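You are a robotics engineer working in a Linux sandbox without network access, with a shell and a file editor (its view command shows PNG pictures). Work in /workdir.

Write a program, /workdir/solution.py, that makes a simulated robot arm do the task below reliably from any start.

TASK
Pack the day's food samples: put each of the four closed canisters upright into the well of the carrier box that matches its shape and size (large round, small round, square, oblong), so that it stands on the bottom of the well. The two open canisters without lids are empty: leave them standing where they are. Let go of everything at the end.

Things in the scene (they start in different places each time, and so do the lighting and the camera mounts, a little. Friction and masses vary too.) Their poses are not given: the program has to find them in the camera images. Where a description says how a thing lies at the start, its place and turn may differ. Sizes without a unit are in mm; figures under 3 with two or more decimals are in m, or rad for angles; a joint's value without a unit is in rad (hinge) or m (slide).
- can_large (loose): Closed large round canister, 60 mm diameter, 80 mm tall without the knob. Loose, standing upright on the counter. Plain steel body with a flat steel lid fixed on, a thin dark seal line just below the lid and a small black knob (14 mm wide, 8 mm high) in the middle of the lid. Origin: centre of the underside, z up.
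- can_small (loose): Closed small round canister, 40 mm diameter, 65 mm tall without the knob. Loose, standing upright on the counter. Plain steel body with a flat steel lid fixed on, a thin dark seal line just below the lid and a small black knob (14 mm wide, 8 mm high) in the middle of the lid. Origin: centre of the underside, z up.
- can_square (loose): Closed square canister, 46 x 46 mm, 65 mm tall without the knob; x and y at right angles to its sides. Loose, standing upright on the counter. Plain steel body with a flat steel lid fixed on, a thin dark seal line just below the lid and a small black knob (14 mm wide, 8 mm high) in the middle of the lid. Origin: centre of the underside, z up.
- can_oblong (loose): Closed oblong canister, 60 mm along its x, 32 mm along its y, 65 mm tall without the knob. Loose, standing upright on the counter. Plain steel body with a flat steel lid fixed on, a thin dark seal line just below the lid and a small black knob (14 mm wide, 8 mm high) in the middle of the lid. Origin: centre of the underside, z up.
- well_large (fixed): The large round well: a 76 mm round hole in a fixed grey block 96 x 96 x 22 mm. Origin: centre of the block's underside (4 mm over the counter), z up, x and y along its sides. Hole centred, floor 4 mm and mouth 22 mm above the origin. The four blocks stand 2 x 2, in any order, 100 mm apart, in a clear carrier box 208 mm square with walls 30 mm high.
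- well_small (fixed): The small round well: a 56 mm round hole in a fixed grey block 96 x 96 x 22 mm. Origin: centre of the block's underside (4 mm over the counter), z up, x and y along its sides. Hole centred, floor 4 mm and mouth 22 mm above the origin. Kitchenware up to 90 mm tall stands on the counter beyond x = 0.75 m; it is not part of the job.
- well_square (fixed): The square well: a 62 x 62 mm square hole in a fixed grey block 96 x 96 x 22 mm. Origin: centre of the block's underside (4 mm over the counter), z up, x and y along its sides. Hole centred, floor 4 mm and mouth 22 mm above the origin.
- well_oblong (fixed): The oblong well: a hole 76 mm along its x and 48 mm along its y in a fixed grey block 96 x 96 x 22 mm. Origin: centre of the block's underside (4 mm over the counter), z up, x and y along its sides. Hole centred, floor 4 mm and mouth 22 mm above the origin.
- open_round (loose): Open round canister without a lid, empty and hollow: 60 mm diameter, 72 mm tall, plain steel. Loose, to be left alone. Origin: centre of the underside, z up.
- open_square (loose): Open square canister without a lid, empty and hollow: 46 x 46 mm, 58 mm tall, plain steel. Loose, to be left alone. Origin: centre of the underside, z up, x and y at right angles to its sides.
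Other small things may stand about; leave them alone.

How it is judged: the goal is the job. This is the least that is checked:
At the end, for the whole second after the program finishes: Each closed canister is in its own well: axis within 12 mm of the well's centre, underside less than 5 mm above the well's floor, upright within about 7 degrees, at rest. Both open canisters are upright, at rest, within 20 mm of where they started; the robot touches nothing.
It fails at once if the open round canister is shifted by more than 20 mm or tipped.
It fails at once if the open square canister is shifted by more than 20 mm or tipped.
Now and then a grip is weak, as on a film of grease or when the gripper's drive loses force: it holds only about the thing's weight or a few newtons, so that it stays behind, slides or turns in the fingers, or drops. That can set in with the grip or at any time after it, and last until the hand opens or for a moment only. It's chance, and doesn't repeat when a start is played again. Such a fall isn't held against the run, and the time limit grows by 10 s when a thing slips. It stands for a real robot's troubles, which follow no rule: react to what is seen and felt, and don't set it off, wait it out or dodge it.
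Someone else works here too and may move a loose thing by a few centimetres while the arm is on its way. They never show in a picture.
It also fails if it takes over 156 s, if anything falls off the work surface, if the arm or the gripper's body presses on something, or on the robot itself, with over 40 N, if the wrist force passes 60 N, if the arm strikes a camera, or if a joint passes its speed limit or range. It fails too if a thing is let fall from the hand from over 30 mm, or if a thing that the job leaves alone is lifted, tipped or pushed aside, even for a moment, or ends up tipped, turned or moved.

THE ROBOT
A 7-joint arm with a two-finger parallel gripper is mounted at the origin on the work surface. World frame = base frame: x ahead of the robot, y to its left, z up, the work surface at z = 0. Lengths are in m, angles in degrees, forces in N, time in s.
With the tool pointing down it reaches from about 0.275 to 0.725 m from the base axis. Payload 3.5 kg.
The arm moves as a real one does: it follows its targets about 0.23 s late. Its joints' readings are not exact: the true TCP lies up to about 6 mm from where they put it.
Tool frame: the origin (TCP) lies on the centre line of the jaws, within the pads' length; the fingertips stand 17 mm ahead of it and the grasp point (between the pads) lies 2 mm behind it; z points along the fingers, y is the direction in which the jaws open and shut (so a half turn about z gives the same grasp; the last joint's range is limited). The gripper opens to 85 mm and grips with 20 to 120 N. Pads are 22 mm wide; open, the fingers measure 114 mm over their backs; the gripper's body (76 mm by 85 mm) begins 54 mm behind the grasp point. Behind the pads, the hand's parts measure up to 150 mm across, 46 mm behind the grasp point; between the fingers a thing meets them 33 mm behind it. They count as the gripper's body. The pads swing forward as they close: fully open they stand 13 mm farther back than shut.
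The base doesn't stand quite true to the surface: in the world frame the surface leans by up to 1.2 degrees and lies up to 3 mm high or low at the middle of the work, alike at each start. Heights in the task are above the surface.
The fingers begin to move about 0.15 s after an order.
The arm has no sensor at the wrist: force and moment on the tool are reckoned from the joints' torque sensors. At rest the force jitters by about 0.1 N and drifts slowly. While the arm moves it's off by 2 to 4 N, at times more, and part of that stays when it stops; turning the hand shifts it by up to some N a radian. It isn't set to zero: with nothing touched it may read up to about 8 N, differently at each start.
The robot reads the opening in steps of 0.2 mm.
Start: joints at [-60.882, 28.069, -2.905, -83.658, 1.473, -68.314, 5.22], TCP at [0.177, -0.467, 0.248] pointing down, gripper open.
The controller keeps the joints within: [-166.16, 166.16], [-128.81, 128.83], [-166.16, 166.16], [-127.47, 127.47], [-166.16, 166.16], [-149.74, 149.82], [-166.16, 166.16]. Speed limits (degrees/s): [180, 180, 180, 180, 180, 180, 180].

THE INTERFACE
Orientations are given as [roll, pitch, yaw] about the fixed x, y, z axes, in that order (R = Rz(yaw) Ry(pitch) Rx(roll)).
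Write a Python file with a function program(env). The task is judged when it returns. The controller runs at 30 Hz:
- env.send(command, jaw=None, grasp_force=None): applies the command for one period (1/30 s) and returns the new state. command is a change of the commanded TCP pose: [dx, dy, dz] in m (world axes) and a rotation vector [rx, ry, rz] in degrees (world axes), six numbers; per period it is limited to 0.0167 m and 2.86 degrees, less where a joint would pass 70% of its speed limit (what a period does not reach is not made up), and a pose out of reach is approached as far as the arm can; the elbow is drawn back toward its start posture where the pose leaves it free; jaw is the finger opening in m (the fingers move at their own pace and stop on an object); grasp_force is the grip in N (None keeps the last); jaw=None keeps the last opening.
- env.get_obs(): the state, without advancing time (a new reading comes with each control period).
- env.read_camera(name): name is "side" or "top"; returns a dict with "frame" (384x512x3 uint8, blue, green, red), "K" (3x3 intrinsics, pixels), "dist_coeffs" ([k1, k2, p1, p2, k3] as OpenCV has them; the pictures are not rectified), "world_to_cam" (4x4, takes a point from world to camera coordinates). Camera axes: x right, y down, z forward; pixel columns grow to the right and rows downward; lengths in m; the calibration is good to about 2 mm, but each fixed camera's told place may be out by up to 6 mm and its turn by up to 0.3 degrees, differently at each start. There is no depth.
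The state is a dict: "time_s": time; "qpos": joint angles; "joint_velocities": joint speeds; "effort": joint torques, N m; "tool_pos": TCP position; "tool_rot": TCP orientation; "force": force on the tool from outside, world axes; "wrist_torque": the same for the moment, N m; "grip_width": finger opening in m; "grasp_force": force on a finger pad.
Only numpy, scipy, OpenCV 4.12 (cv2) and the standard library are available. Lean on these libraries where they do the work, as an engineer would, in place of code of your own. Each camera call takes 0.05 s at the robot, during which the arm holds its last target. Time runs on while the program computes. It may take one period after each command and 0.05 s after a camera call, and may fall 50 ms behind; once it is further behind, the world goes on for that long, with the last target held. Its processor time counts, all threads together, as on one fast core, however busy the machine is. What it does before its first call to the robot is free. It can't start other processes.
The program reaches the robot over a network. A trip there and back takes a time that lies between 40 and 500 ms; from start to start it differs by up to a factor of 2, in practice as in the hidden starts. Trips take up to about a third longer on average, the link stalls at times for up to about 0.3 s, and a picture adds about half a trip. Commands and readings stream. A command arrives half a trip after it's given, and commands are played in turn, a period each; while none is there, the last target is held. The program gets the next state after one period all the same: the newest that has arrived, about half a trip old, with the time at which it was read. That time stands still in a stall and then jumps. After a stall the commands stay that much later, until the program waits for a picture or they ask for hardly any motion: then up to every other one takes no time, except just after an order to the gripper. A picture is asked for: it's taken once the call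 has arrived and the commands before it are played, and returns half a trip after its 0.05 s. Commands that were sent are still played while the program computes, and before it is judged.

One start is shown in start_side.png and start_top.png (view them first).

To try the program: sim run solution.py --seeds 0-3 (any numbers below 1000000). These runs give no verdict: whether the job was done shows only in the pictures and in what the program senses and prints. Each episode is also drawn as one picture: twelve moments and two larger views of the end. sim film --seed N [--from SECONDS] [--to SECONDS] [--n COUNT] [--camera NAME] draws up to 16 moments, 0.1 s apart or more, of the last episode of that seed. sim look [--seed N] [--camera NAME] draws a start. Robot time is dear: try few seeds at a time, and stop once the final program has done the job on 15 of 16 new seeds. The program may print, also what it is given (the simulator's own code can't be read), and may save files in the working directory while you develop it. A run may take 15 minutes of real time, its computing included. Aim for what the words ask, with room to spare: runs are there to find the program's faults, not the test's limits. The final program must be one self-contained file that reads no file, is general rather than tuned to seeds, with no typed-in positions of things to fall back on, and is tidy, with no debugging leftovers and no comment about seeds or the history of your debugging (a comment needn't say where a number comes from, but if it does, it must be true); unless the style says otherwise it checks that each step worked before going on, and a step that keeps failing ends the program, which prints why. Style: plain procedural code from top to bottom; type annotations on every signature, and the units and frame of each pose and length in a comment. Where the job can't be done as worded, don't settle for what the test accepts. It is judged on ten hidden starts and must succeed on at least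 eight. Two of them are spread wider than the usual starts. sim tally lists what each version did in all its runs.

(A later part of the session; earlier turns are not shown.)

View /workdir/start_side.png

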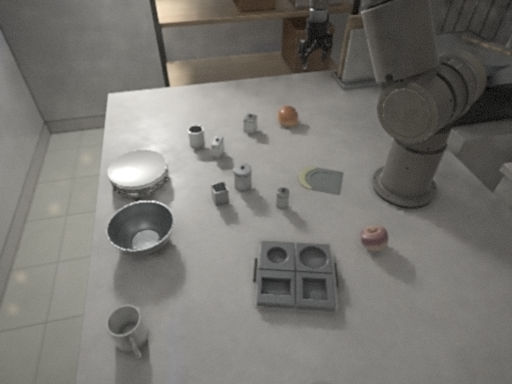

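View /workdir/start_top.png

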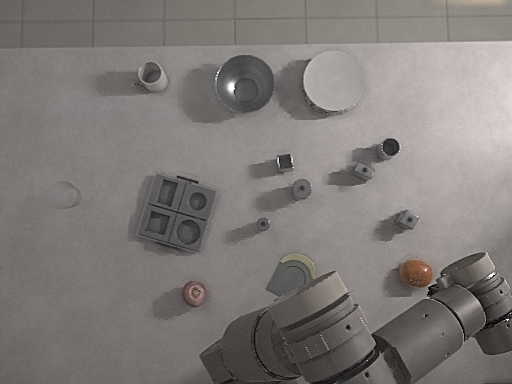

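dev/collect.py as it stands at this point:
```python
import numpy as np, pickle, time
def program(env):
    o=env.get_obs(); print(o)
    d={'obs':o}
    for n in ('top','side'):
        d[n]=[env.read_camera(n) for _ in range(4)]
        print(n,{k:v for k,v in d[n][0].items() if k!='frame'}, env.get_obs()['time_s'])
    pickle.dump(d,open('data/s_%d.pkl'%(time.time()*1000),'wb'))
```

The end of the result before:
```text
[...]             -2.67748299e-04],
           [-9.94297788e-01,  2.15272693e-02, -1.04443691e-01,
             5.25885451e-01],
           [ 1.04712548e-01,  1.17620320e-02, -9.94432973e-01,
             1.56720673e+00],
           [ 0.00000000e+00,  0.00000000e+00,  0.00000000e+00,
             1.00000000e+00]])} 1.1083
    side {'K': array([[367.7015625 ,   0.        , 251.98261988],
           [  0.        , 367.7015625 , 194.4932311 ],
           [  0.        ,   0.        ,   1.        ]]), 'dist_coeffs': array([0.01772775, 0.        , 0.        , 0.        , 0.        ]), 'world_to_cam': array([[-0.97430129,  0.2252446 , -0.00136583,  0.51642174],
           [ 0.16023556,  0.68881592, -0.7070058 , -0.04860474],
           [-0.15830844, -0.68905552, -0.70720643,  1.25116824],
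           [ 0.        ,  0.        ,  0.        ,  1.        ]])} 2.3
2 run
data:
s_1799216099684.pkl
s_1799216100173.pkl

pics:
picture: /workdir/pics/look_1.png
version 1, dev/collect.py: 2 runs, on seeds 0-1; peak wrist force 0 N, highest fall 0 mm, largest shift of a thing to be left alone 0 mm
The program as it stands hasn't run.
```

```bash
cd /workdir; cat > dev/v.py <<'E'
import pickle,glob,cv2,numpy as np
for i,f in enumerate(sorted(glob.glob('data/s_*.pkl'))):
    d=pickle.load(open(f,'rb'))
    for n in('top','side'):
        fr=np.array([x['frame'] for x in d[n]]).astype(float)
        print(n,fr.std(0,ddof=1).mean())
        im=fr[0].astype(np.uint8)
        c=im[100:320,100:460] if n=='top' else im[90:330,130:420]
        cv2.imwrite(f'pics/z{i}_{n}.png',cv2.resize(c,None,fx=4,fy=4,interpolation=cv2.INTER_CUBIC))
E
python3 dev/v.py; ls pics
```

View /workdir/pics/look_1.png

View /workdir/pics/z0_top.png

View /workdir/pics/z0_side.png

View /workdir/pics/z1_top.png

View /workdir/pics/z1_side.png

```text
top 1.9759077671278102
side 1.8257540485210473
top 1.9906542155478744
side 1.738468105594948
look_1.png
z0_side.png
z0_top.png
z1_side.png
z1_top.png
```

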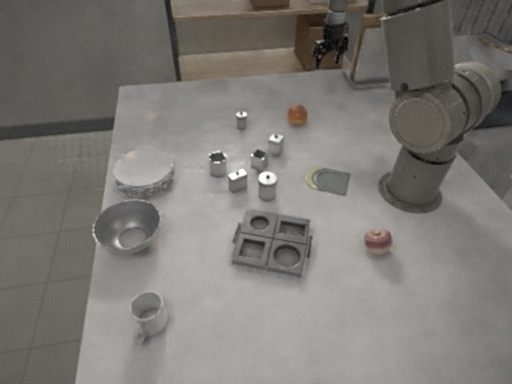

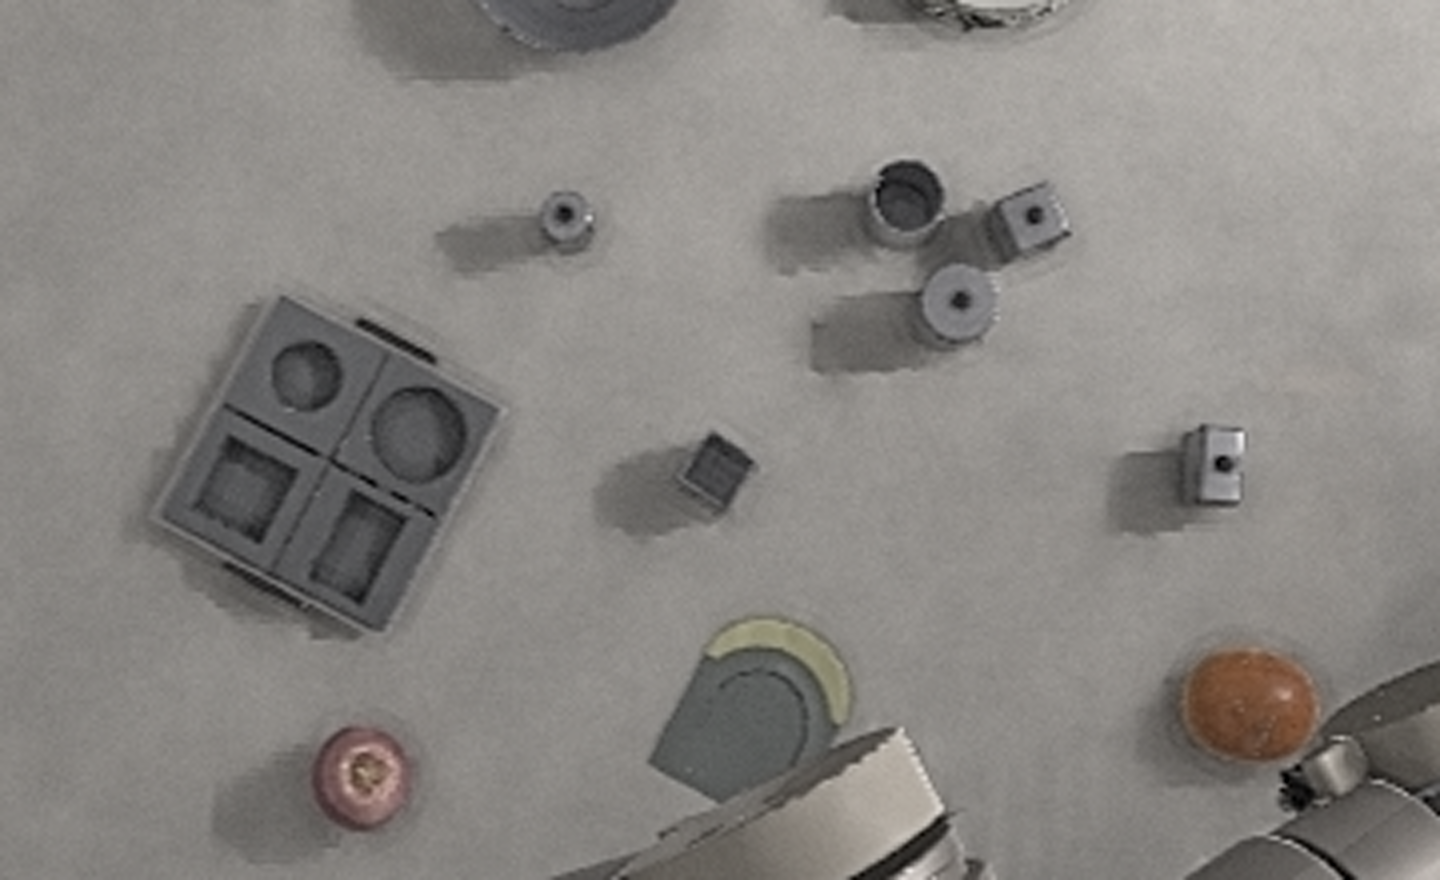

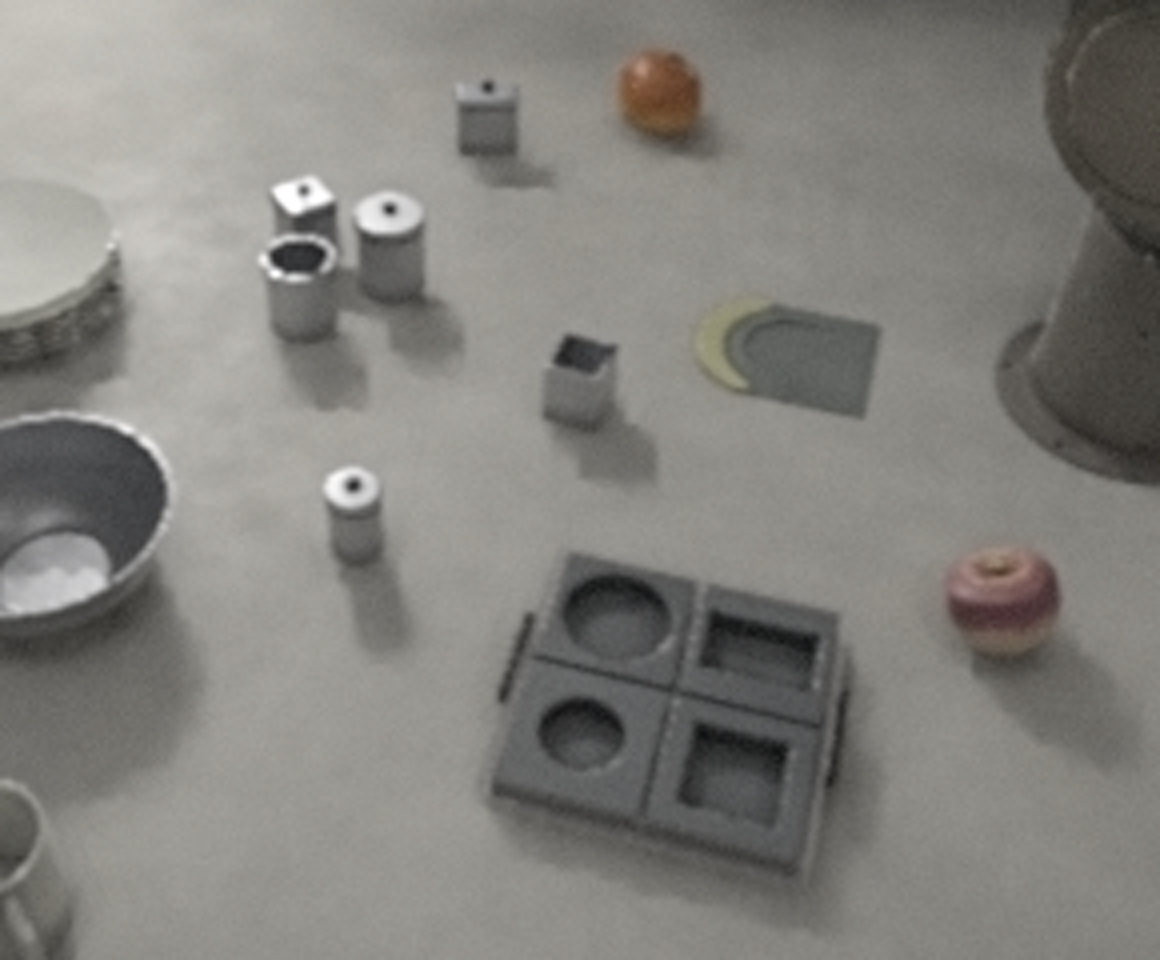

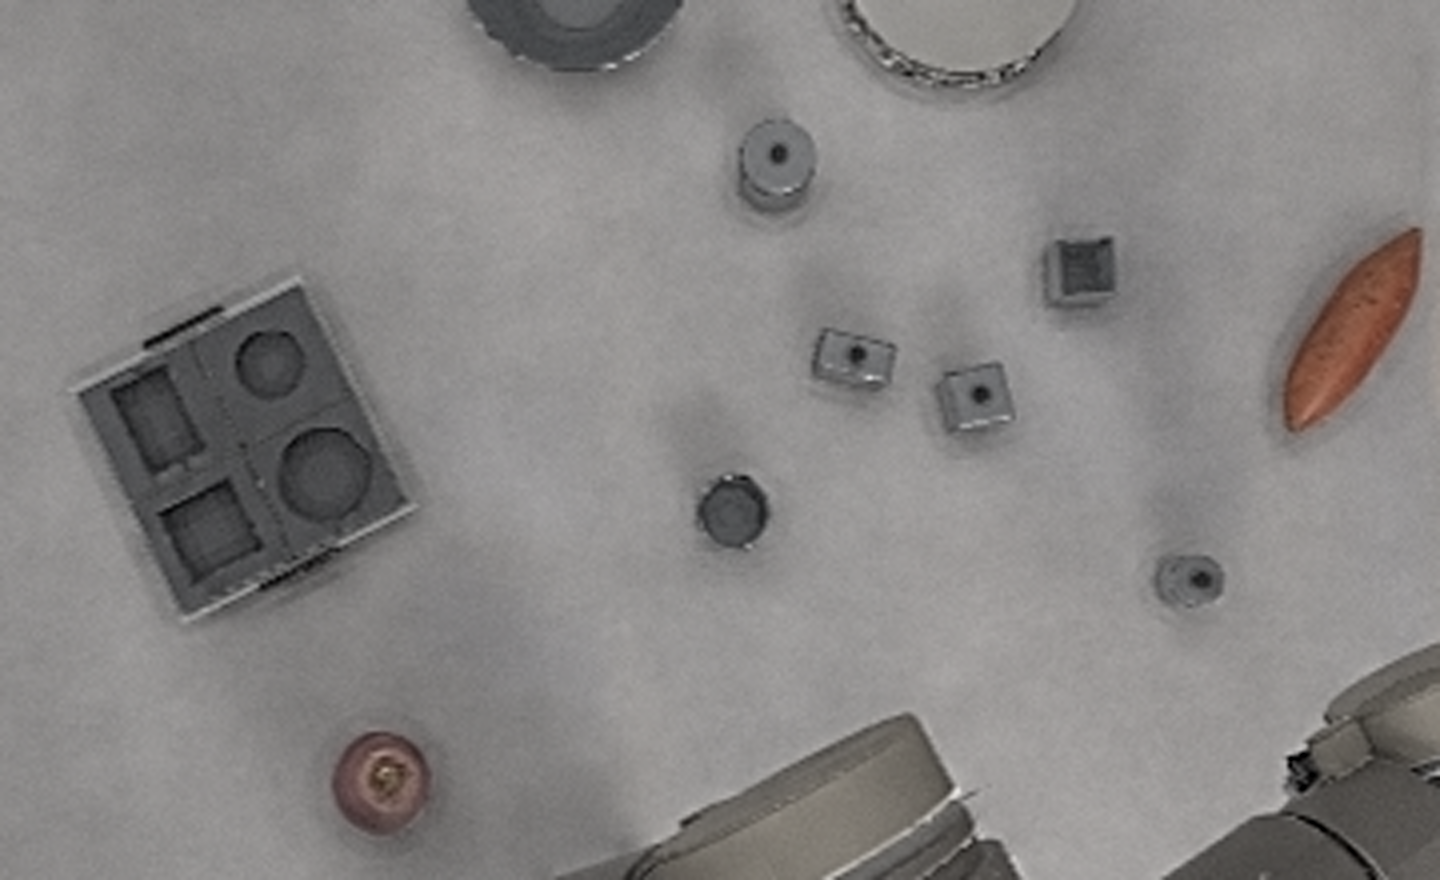

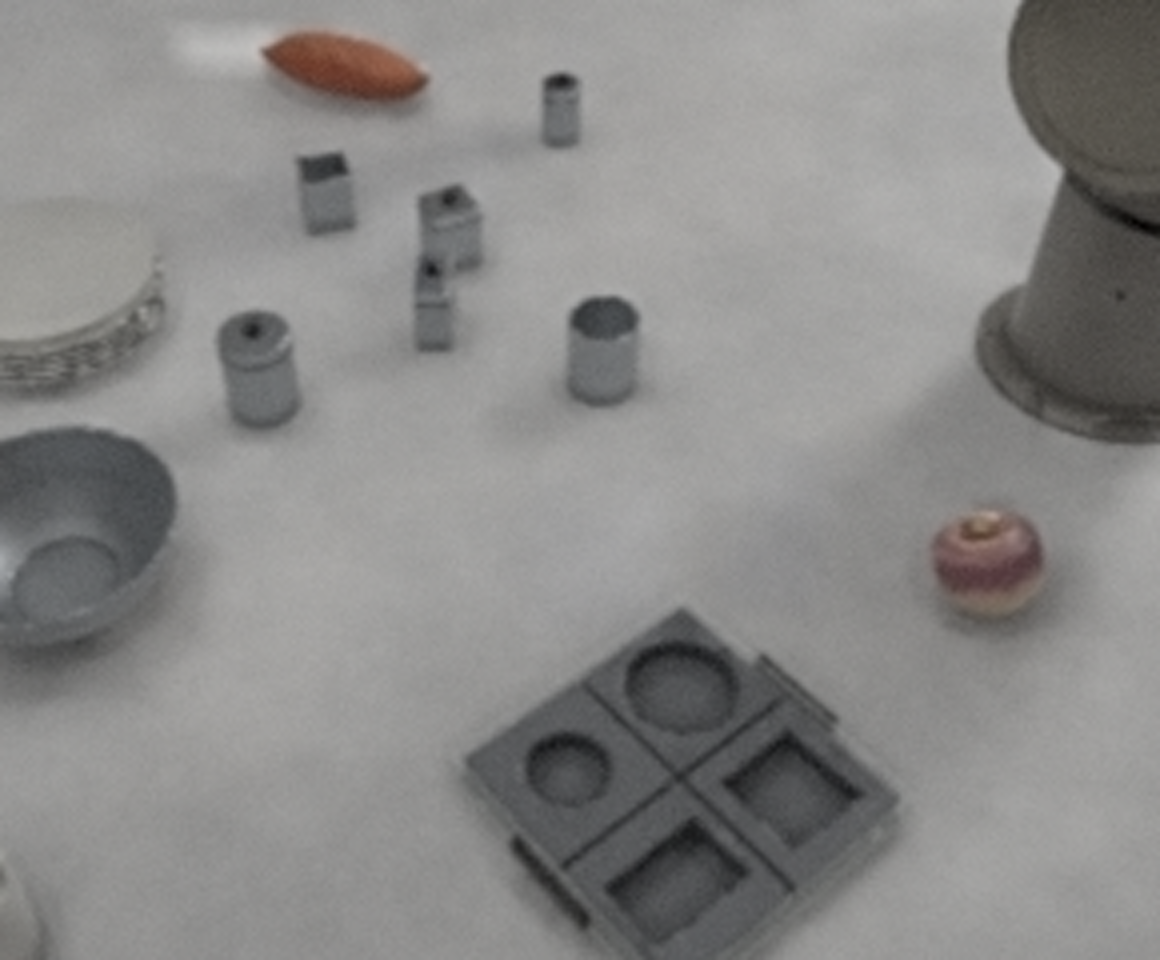

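```bash
cd /workdir; cat > dev/collect.py <<'E'
import numpy as np, pickle, time
def program(env):
    d={'obs':env.get_obs()}
    for n in ('top','side'):
        d[n]=[env.read_camera(n) for _ in range(2)]
    f='data/s_%d.pkl'%(time.time()*1000)
    print(f, round(env.get_obs()['time_s'],2))
    pickle.dump(d,open(f,'wb'))
E
sim run dev/collect.py --seeds 2-19 | grep -v peaks | grep -v printed | paste - - ; cat > dev/v.py <<'E'
import pickle,glob,cv2,numpy as np
fs=sorted(glob.glob('data/s_*.pkl'))
for n in('top','side'):
    ims=[]
    for i,f in enumerate(fs):
        d=pickle.load(open(f,'rb'))
        im=d[n][0]['frame']
        c=im[70:340,80:500] if n=='top' else im[70:340,60:480]
        c=c.copy();cv2.putText(c,str(i),(5,20),0,.7,(0,0,255),2);ims.append(c)
    cv2.imwrite(f'pics/all_{n}.png',np.vstack([np.hstack(ims[i:i+4]) for i in range(0,20,4)]))
E
python3 dev/v.py
```

View /workdir/pics/all_top.png

View /workdir/pics/all_side.png

```text
seed 2: ran (2.22 s)	    data/s_1799216200752.pkl 0.86
seed 3: ran (2.42 s)	    data/s_1799216203589.pkl 1.04
seed 4: ran (2.27 s)	    data/s_1799216203161.pkl 0.9
seed 5: ran (2.36 s)	    data/s_1799216203357.pkl 0.99
seed 6: ran (2.63 s)	    data/s_1799216217251.pkl 1.23
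seed 7: ran (2.62 s)	    data/s_1799216219414.pkl 1.23
seed 8: ran (2.73 s)	    data/s_1799216219209.pkl 1.32
seed 9: ran (2.18 s)	    data/s_1799216219151.pkl 0.82
seed 10: ran (2.58 s)	    data/s_1799216232734.pkl 1.2
seed 11: ran (2.17 s)	    data/s_1799216233695.pkl 0.82
seed 12: ran (2.62 s)	    data/s_1799216235230.pkl 1.23
seed 13: ran (2.67 s)	    data/s_1799216235967.pkl 1.27
seed 14: ran (2.19 s)	    data/s_1799216246531.pkl 0.83
seed 15: ran (2.61 s)	    data/s_1799216248754.pkl 1.22
seed 16: ran (2.53 s)	    data/s_1799216250830.pkl 1.15
seed 17: ran (2.31 s)	    data/s_1799216250295.pkl 0.94
seed 18: ran (2.24 s)	    data/s_1799216259856.pkl 0.88
seed 19: ran (2.32 s)	    data/s_1799216261944.pkl 0.95
18 run
```

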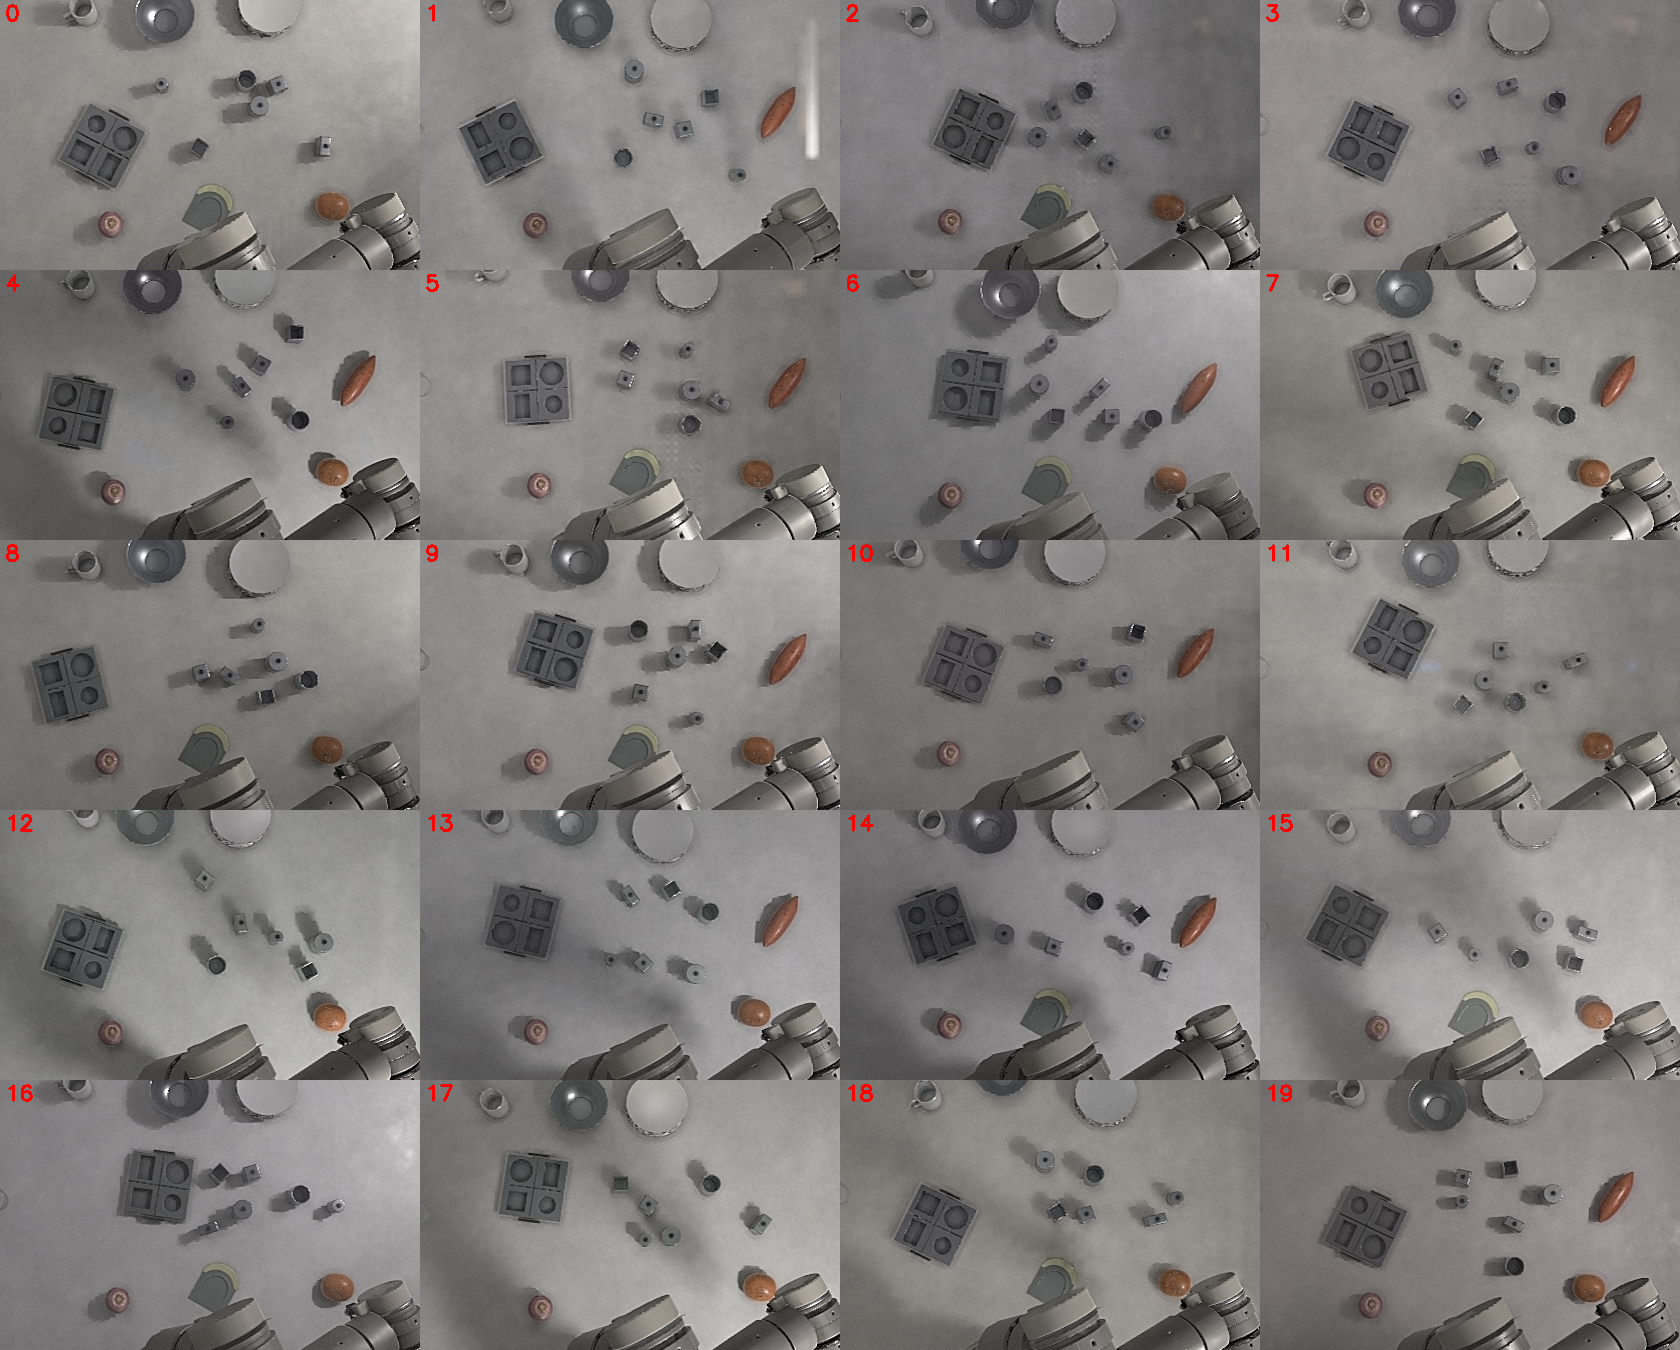

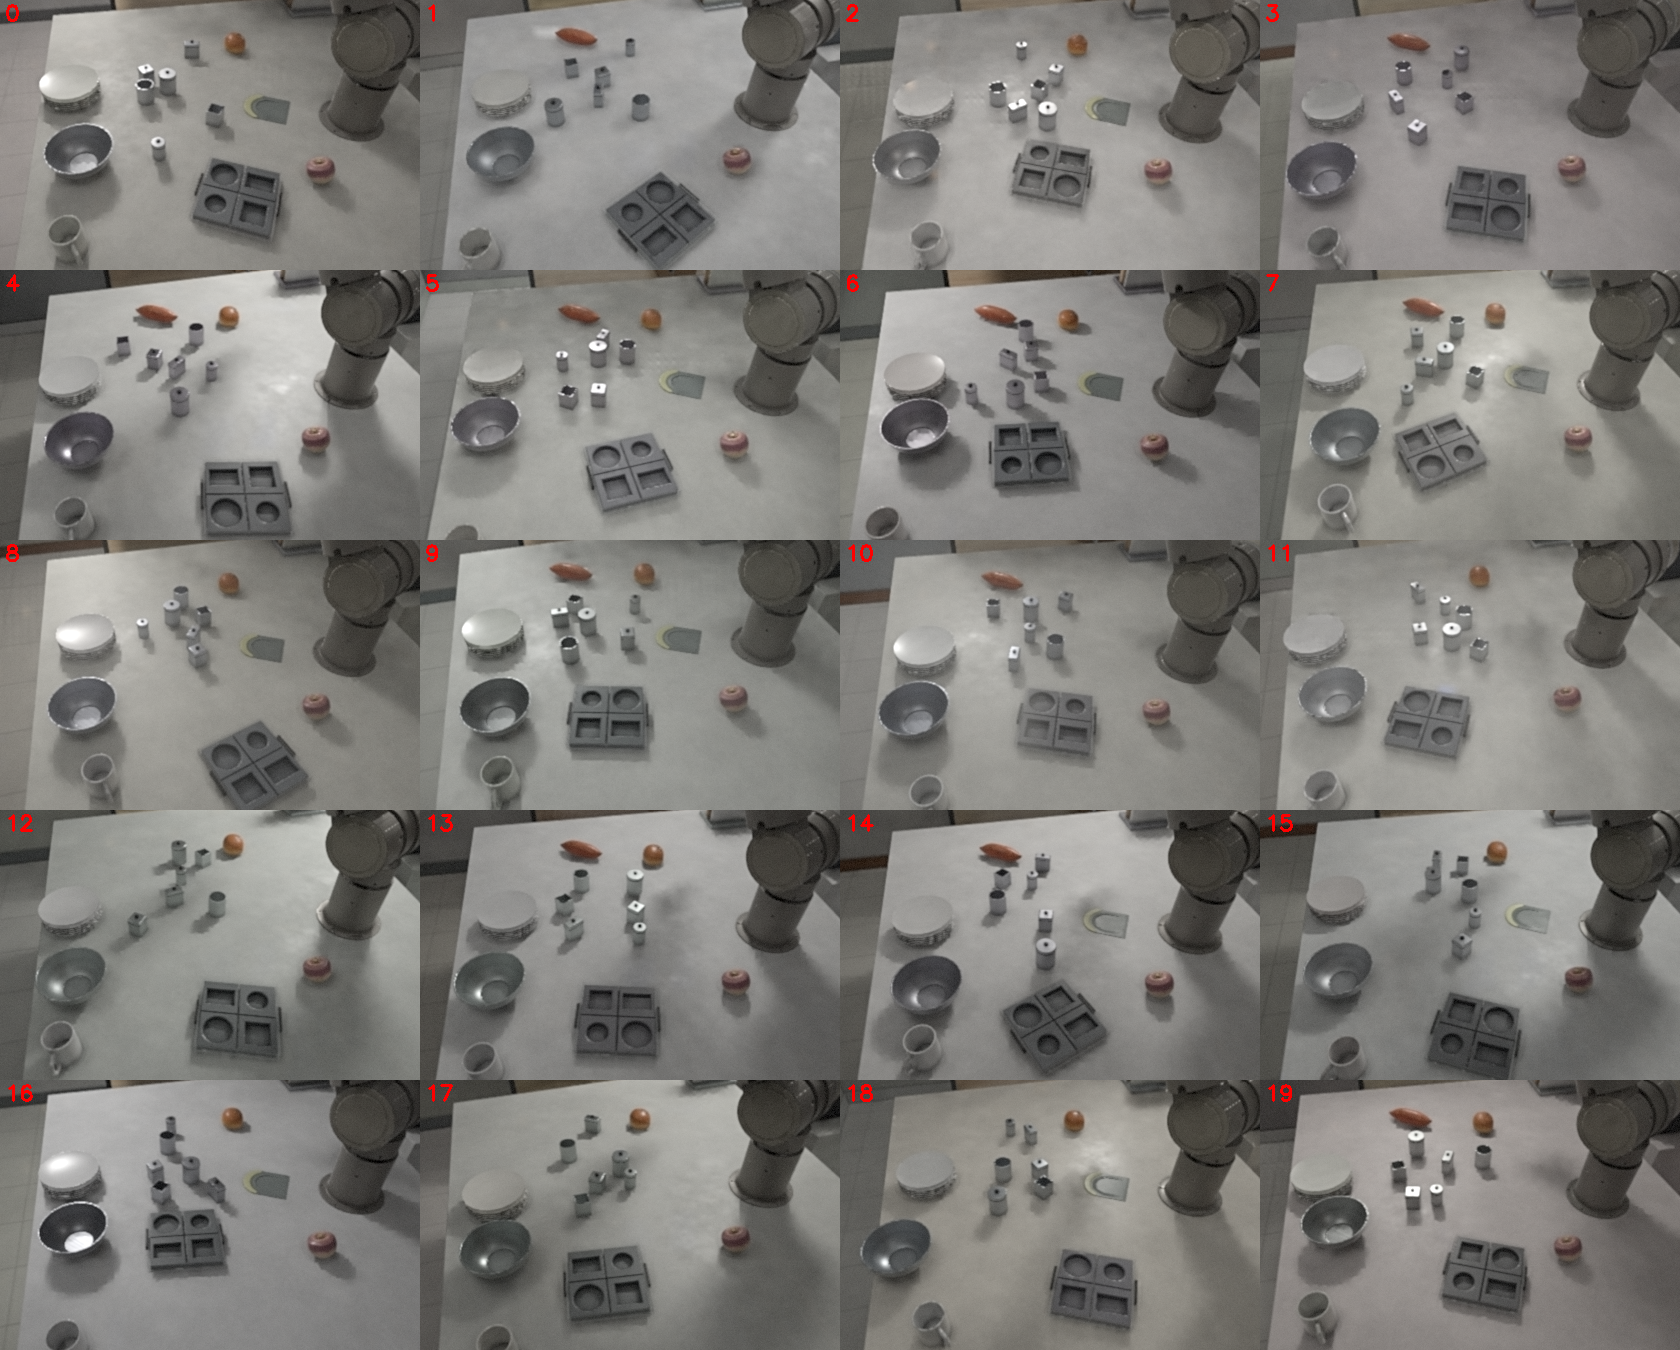

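```bash
cd /workdir; cat > dev/v2.py <<'E'
import pickle,glob,cv2,numpy as np
fs=sorted(glob.glob('data/s_*.pkl'))
def rect(c,z,xs,ys):
    X,Y=np.meshgrid(xs,ys,indexing='ij');P=np.stack([X,Y,np.full_like(X,z)],-1)
    T=c['world_to_cam'];q=P@T[:3,:3].T+T[:3,3];n=q[...,:2]/q[...,2:]
    n=n*(1+c['dist_coeffs'][0]*(n**2).sum(-1,keepdims=True));uv=n*c['K'][0,0]+c['K'][:2,2]
    return cv2.remap(c['frame'],uv.astype(np.float32),None,cv2.INTER_CUBIC)
for k,sel in enumerate([[2,4,5,8],[11,12,14,16]]):
  ims=[]
  for i in sel:
    d=pickle.load(open(fs[i],'rb'))
    im=rect(d['top'][0],.065,np.arange(.75,.28,-.0008),np.arange(.25,-.45,-.0008))
    ims.append(cv2.convertScaleAbs(im,alpha=1.7,beta=-30))
  cv2.imwrite(f'pics/r{k}.png',np.vstack([np.hstack(ims[:2]),np.hstack(ims[2:])]))
for f in fs:
    d=pickle.load(open(f,'rb'))
    print([np.round(np.linalg.inv(d[n][0]['world_to_cam'])[:3,3],3) for n in('top','side')],d['obs']['tool_pos'].round(4),d['top'][0]['K'][0],d['top'][0]['dist_coeffs'])
E
python3 dev/v2.py
```

View /workdir/pics/r0.png

View /workdir/pics/r1.png

```text
[array([ 0.376, -0.04 ,  1.592]), array([0.709, 0.765, 0.837])] [ 0.1772 -0.4644  0.246 ] [498.60144821   0.         266.10665127] [0.00469882 0.         0.         0.         0.        ]
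[array([ 0.359, -0.03 ,  1.613]), array([0.709, 0.779, 0.851])] [ 0.1772 -0.4644  0.246 ] [498.60144821   0.         266.10665127] [0.00469882 0.         0.         0.         0.        ]
[array([ 0.37 , -0.013,  1.619]), array([0.706, 0.783, 0.873])] [ 0.1772 -0.4644  0.246 ] [498.60144821   0.         266.10665127] [0.00469882 0.         0.         0.         0.        ]
[array([ 0.36 , -0.043,  1.617]), array([0.725, 0.752, 0.865])] [ 0.1772 -0.4644  0.246 ] [498.60144821   0.         266.10665127] [0.00469882 0.         0.         0.         0.        ]
[array([ 0.369, -0.018,  1.604]), array([0.692, 0.776, 0.857])] [ 0.1772 -0.4644  0.246 ] [498.60144821   0.         266.10665127] [0.00469882 0.         0.         0.         0.        ]
[array([ 0.383, -0.03 ,  1.619]), array([0.689, 0.789, 0.838])] [ 0.1772 -0.4644  0.246 ] [498.60144821   0.         266.10665127] [0.00469882 0.         0.         0.         0.        ]
[array([ 0.396, -0.044,  1.606]), array([0.71 , 0.766, 0.85 ])] [ 0.1772 -0.4644  0.246 ] [498.60144821   0.         266.10665127] [0.00469882 0.         0.         0.         0.        ]
[array([ 0.369, -0.031,  1.618]), array([0.723, 0.781, 0.859])] [ 0.1772 -0.4644  0.246 ] [498.60144821   0.         266.10665127] [0.00469882 0.         0.         0.         0.        ]
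[array([ 0.391, -0.022,  1.609]), array([0.724, 0.766, 0.875])] [ 0.1772 -0.4644  0.246 ] [498.60144821   0.         266.10665127] [0.00469882 0.         0.         0.         0.        ]
[array([ 0.355, -0.039,  1.597]), array([0.691, 0.761, 0.857])] [ 0.1772 -0.4644  0.246 ] [498.60144821   0.         266.10665127] [0.00469882 0.         0.         0.         0.        ]
[array([ 0.396, -0.04 ,  1.623]), array([0.727, 0.784, 0.876])] [ 0.1772 -0.4644  0.246 ] [498.60144821   0.         266.10665127] [0.00469882 0.         0.         0.         0.        ]
[array([ 0.366, -0.038,  1.624]), array([0.717, 0.763, 0.879])] [ 0.1772 -0.4644  0.246 ] [498.60144821   0.         266.10665127] [0.00469882 0.         0.         0.         0.        ]
[array([ 0.378, -0.023,  1.606]), array([0.693, 0.784, 0.869])] [ 0.1772 -0.4644  0.246 ] [498.60144821   0.         266.10665127] [0.00469882 0.         0.         0.         0.        ]
[array([ 0.393, -0.033,  1.62 ]), array([0.696, 0.771, 0.867])] [ 0.1772 -0.4644  0.246 ] [498.60144821   0.         266.10665127] [0.00469882 0.         0.         0.         0.        ]
[array([ 0.39, -0.03,  1.61]), array([0.701, 0.762, 0.855])] [ 0.1772 -0.4644  0.246 ] [498.60144821   0.         266.10665127] [0.00469882 0.         0.         0.         0.        ]
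[array([ 0.366, -0.026,  1.619]), array([0.704, 0.776, 0.867])] [ 0.1772 -0.4644  0.246 ] [498.60144821   0.         266.10665127] [0.00469882 0.         0.         0.         0.        ]
[array([ 0.397, -0.018,  1.603]), array([0.705, 0.757, 0.84 ])] [ 0.1772 -0.4644  0.246 ] [498.60144821   0.         266.10665127] [0.00469882 0.         0.         0.         0.        ]
[array([ 0.37 , -0.053,  1.615]), array([0.727, 0.754, 0.842])] [ 0.1772 -0.4644  0.246 ] [498.60144821   0.         266.10665127] [0.00469882 0.         0.         0.         0.        ]
[array([ 0.379, -0.047,  1.616]), array([0.698, 0.775, 0.871])] [ 0.1772 -0.4644  0.246 ] [498.60144821   0.         266.10665127] [0.00469882 0.         0.         0.         0.        ]
[array([ 0.392, -0.038,  1.612]), array([0.708, 0.765, 0.862])] [ 0.1772 -0.4644  0.246 ] [498.60144821   0.         266.10665127] [0.00469882 0.         0.         0.         0.        ]
```

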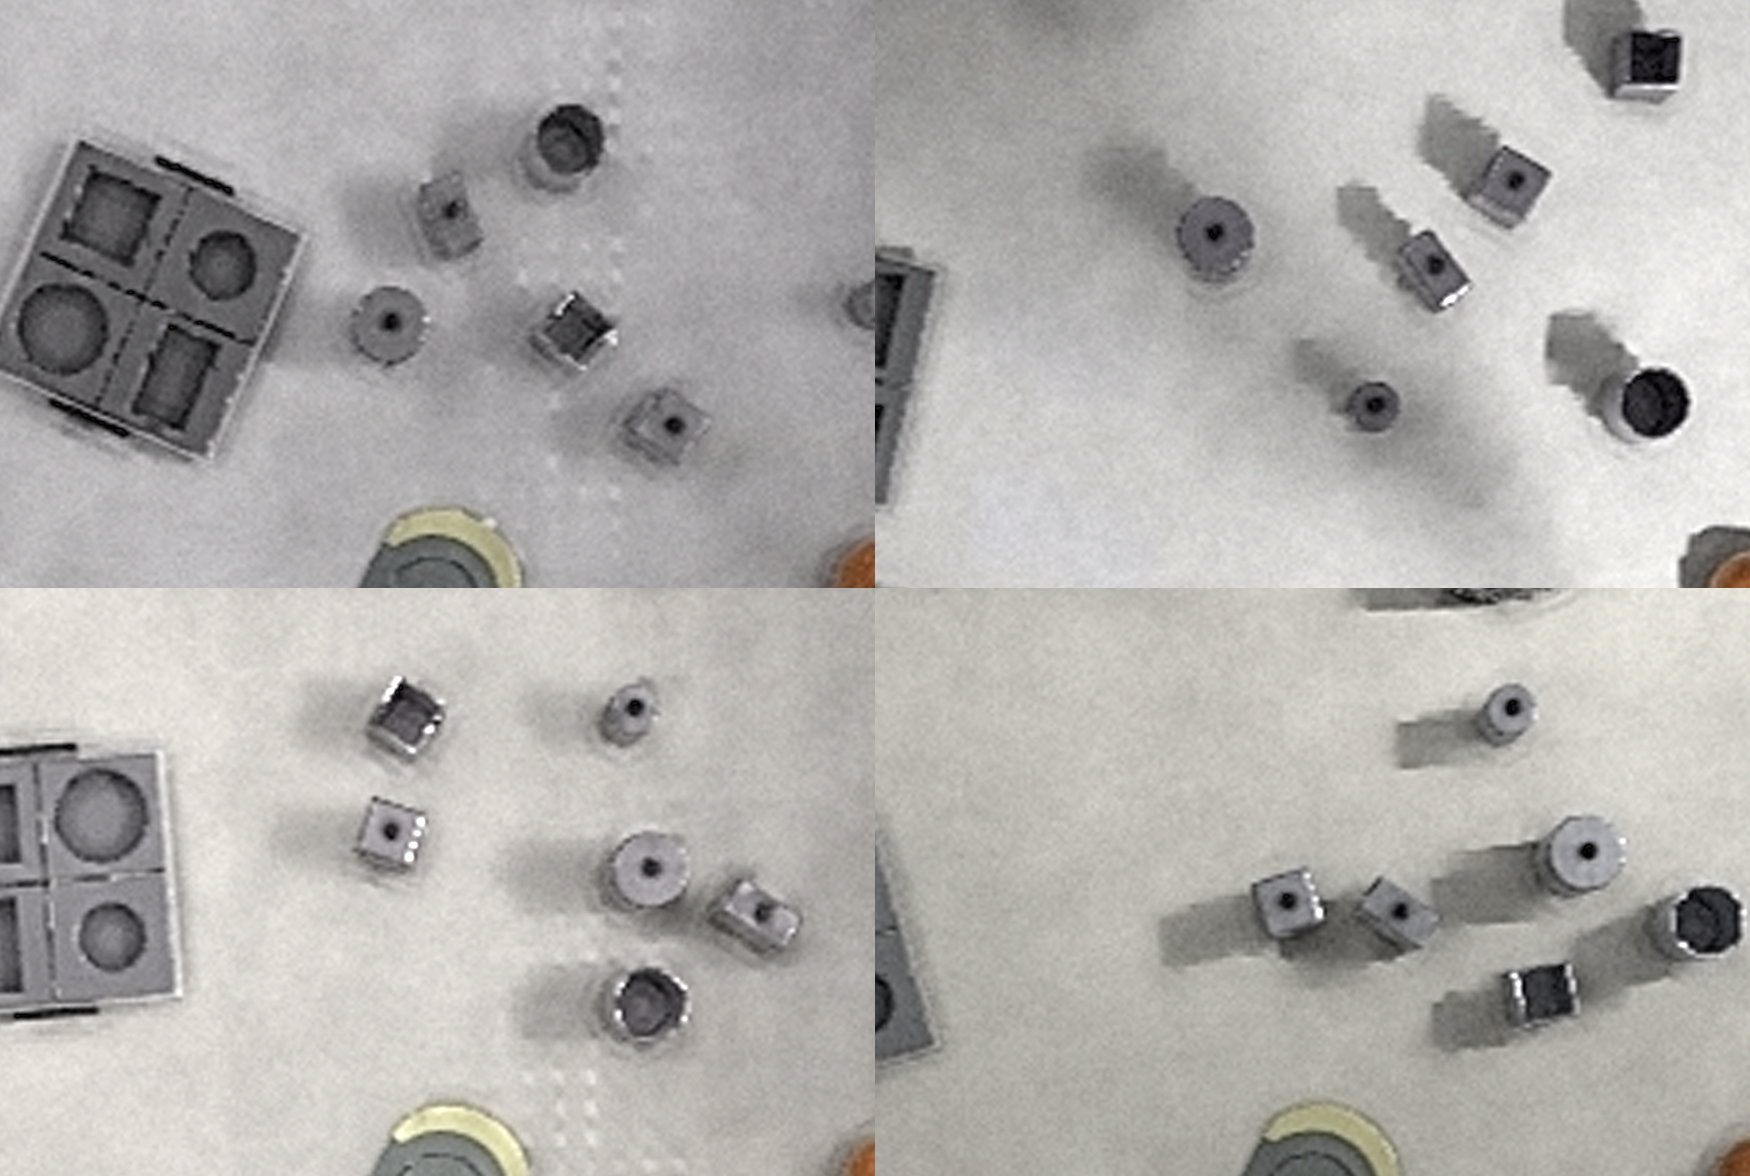

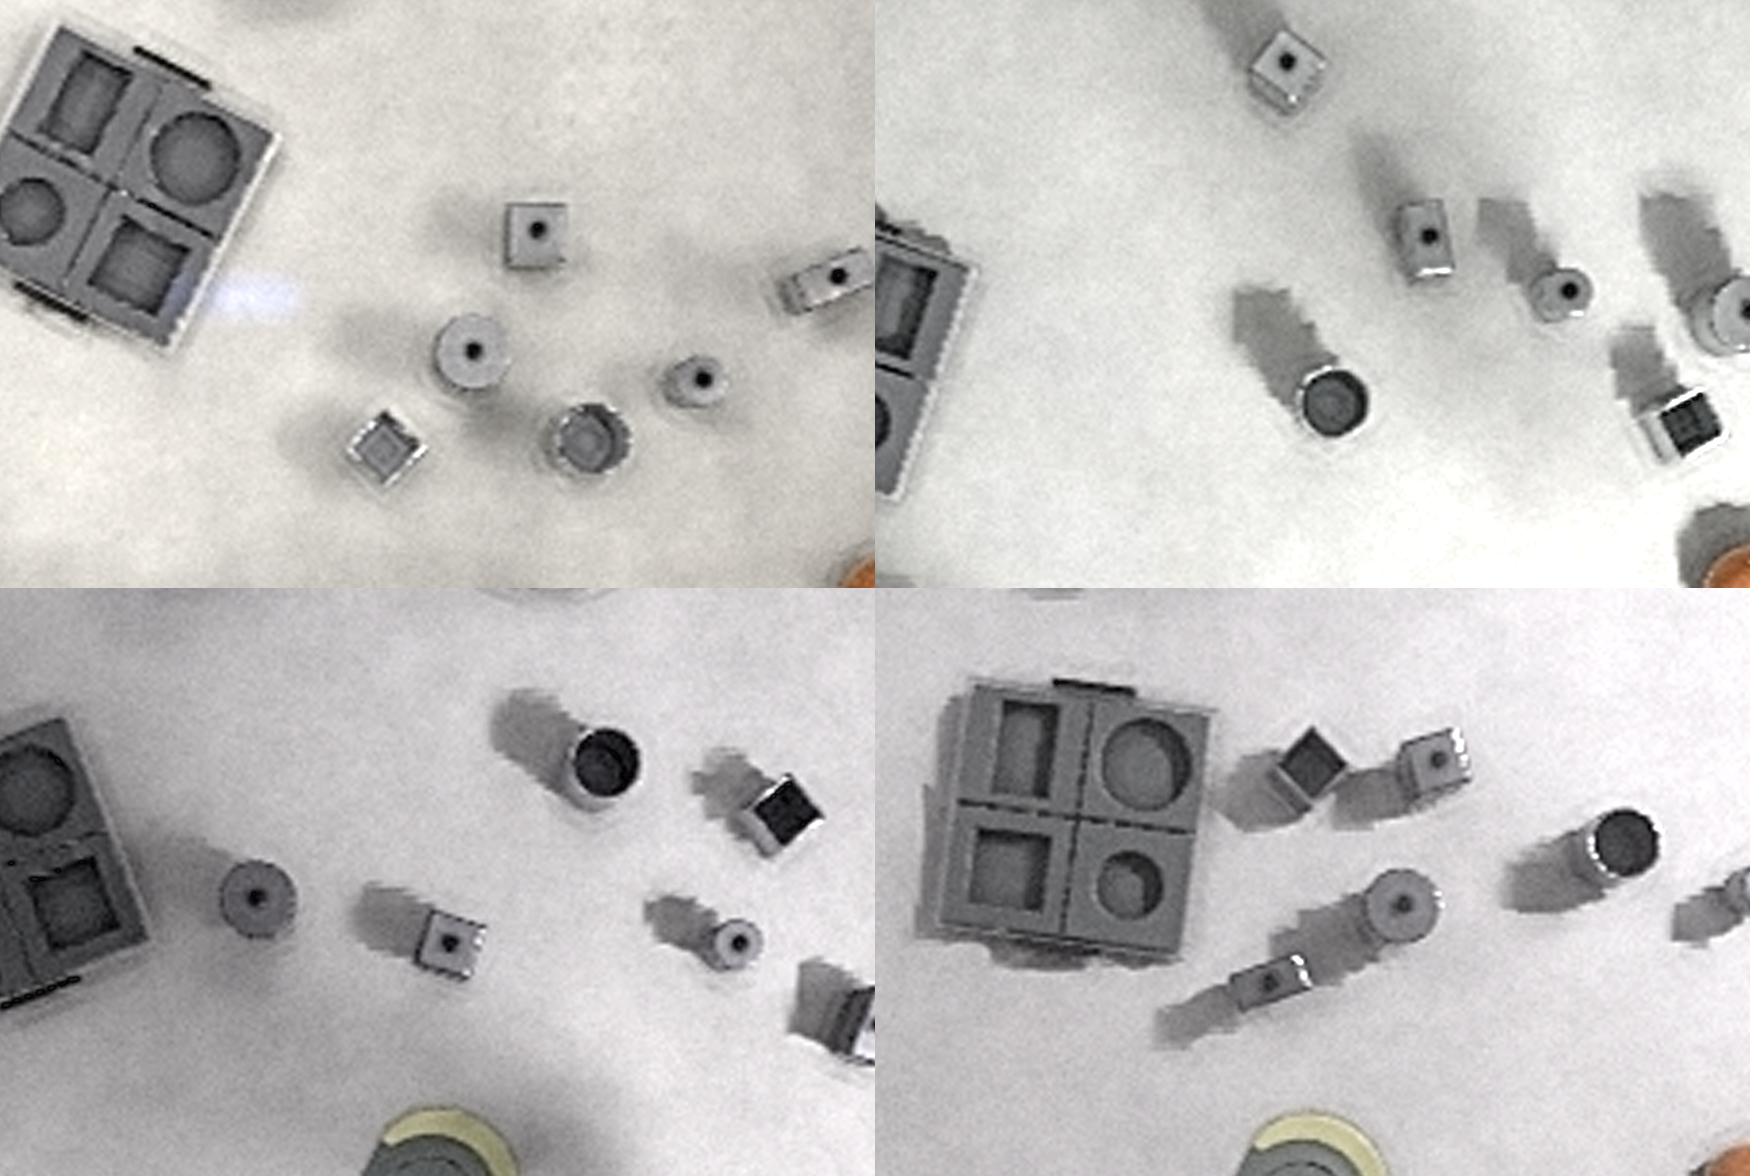

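```bash
cd /workdir; cat > dev/explore.py <<'E'
import numpy as np, pickle
from scipy.spatial.transform import Rotation as Rot
def program(env):
    o=env.get_obs(); S={'p':o['tool_pos'].copy(),'R':Rot.from_euler('xyz',o['tool_rot'],degrees=True)}
    log=[];shots=[]
    def send(c,**k):
        o=env.send(c,**k);log.append((S['p'].copy(),o));return o
    def move(p,R,v=.3,jaw=None):
        d=np.array(p)-S['p'];r=(R*S['R'].inv()).as_rotvec(degrees=True)
        n=int(30*max(1.5*np.linalg.norm(d)/v,1.5*np.linalg.norm(r)/70,.3));u=np.linspace(0,1,n+1);s=np.diff(3*u*u-2*u**3)
        for k in s:
            S['p']=S['p']+k*d; send(np.r_[k*d,k*r],jaw=jaw)
        S['R']=R
    def wait(t,**k):
        for _ in range(int(t*30)):o=send(np.zeros(6),**k)
        return o
    def shot(name):
        o=wait(.9);shots.append((name,o,env.read_camera('top'),env.read_camera('side')))
        print(name,round(o['time_s'],1),((o['tool_pos']-S['p'])*1e3).round(1),(Rot.from_euler('xyz',o['tool_rot'],degrees=True)*S['R'].inv()).as_rotvec(degrees=True).round(2),o['qpos'].round(0),o['force'].round(1),o['grip_width'])
    down=lambda y:Rot.from_euler('xyz',[180,0,y],degrees=True)
    tilt=lambda az,t,y:Rot.from_euler('z',az,degrees=True)*Rot.from_euler('y',-t,degrees=True)*down(y)
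    def touch():
        f0=wait(.3)['force'][2]
        for i in range(200):
            S['p']=S['p']+[0,0,-.0003];o=send([0,0,-.0003,0,0,0])
            if o['force'][2]-f0>6:break
        print('touch',o['tool_pos'].round(4),S['p'].round(4),o['force'][2]-f0)
        o=wait(.7);print('  after',o['tool_pos'].round(4),o['force'][2]-f0)
    shot('start')
    move([.55,-.22,.16],tilt(-22,45,0));shot('open45')
    wait(.5,jaw=0);shot('shut45')
    move([.55,.0,.16],tilt(0,30,0));shot('shut30')
    move([.55,.35,.16],tilt(32,45,0));shot('shut45c')
    move([.55,.40,.035],down(35));shot('downc');touch()
    move([.55,.40,.15],down(35));move([.42,-.2,.15],down(-25));move([.42,-.2,.035],down(-25));shot('down');touch()
    move([.42,-.2,.15],down(-25),jaw=.085);move([.57,-.165,.16],down(70));shot('hover')
    pickle.dump((log,shots),open('data/explore.pkl','wb'))
E
sim run dev/explore.py --seeds 0; cat > dev/v3.py <<'E'
import pickle,cv2,numpy as np
log,shots=pickle.load(open('data/explore.pkl','rb'))
rows=[]
for ci in(2,3):
  row=[]
  for s in shots[1:]:
    c=s[ci];T=c['world_to_cam'];uv=cv2.projectPoints(s[1]['tool_pos'][None],cv2.Rodrigues(T[:3,:3])[0],T[:3,3],c['K'],c['dist_coeffs'])[0].ravel()
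    p=cv2.getRectSubPix(c['frame'],(71,71),tuple(uv));p=cv2.convertScaleAbs(cv2.resize(p,None,fx=6,fy=6,interpolation=cv2.INTER_CUBIC),alpha=1.5)
    cv2.circle(p,(213,213),2,(0,0,255),-1);cv2.putText(p,s[0],(5,20),0,.7,(0,0,255),2);row.append(p)
  row.append(row[0]*0);rows+= [np.hstack(row[:4]),np.hstack(row[4:])]
cv2.imwrite('pics/f.png',np.vstack(rows))
E
python3 dev/v3.py
```

View /workdir/pics/f.png

```text
seed 0: stopped at 27.97 s: the force at the wrist passed 60 N (27.97 s)
  peaks (forces smoothed over 0.04 s; joint_speed as a share of its limit): {'wrist_N': 60.07, 'joint_speed': 0.59}
  printed:
    start 0.8 [-0. -0.  0.] [-0. -0. -0.] [-61.  28.  -3. -84.   2. -68.   5.] [ 2.6  3.2 -5.9] 0.085324
    open45 4.6 [-0.3 -2.9  1.5] [-0.14 -0.28 -0.08] [ -10.   32.   -4. -121.   15.   18.   -7.] [ -1.9   1.8 -10.9] 0.085324
    shut45 6.6 [ 0.3 -3.   2.2] [-0.15 -0.36 -0.08] [ -11.   31.   -3. -121.   17.   18.   -9.] [ -2.4   1.8 -11.7] 0.0
    shut30 9.2 [ 0.3 -3.4  2.3] [-0.04 -0.39 -0.1 ] [  19.   30.  -14. -111.   18.  -10.   -9.] [-5.3 -1.1 -9.6] 0.0
    shut45c 12.4 [ 0.4 -3.3  2.3] [ 0.19 -0.34 -0.08] [  42.   35.   -4. -110.   21.   11.  -14.] [ -4.7  -3.1 -11.9] 0.0
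    downc 14.9 [ 1.  -2.3  2.7] [ 0.25 -0.47 -0.04] [ 40.  64.   1. -52.  -1. -64.   6.] [-7.5 -5.4 -7.1] 0.0
    touch [0.5504 0.397  0.0221] [0.55   0.4    0.0155] 7.536954308083851
      after [0.5505 0.3971 0.0218] 51.051111522838426
    down 23.9 [ 0.6 -3.   2.6] [-0.21 -0.37 -0.06] [ -13.   45.   -9. -100.   11.  -36.   -3.] [-3.9  2.  -6. ] 0.0
    touch [ 0.4204 -0.2031  0.0171] [ 0.42   -0.2     0.0095] 10.375556343954752
seed 0 drawn, picture: /workdir/pics/film_21_0.png
1 run
Traceback (most recent call last):
  File "/workdir/dev/v3.py", line 2, in <module>
    log,shots=pickle.load(open('data/explore.pkl','rb'))
                          ~~~~^^^^^^^^^^^^^^^^^^^^^^^^^
FileNotFoundError: [Errno 2] No such file or directory: 'data/explore.pkl'
```

```text
The path /workdir/pics/f.png does not exist. Please provide a valid path.
```

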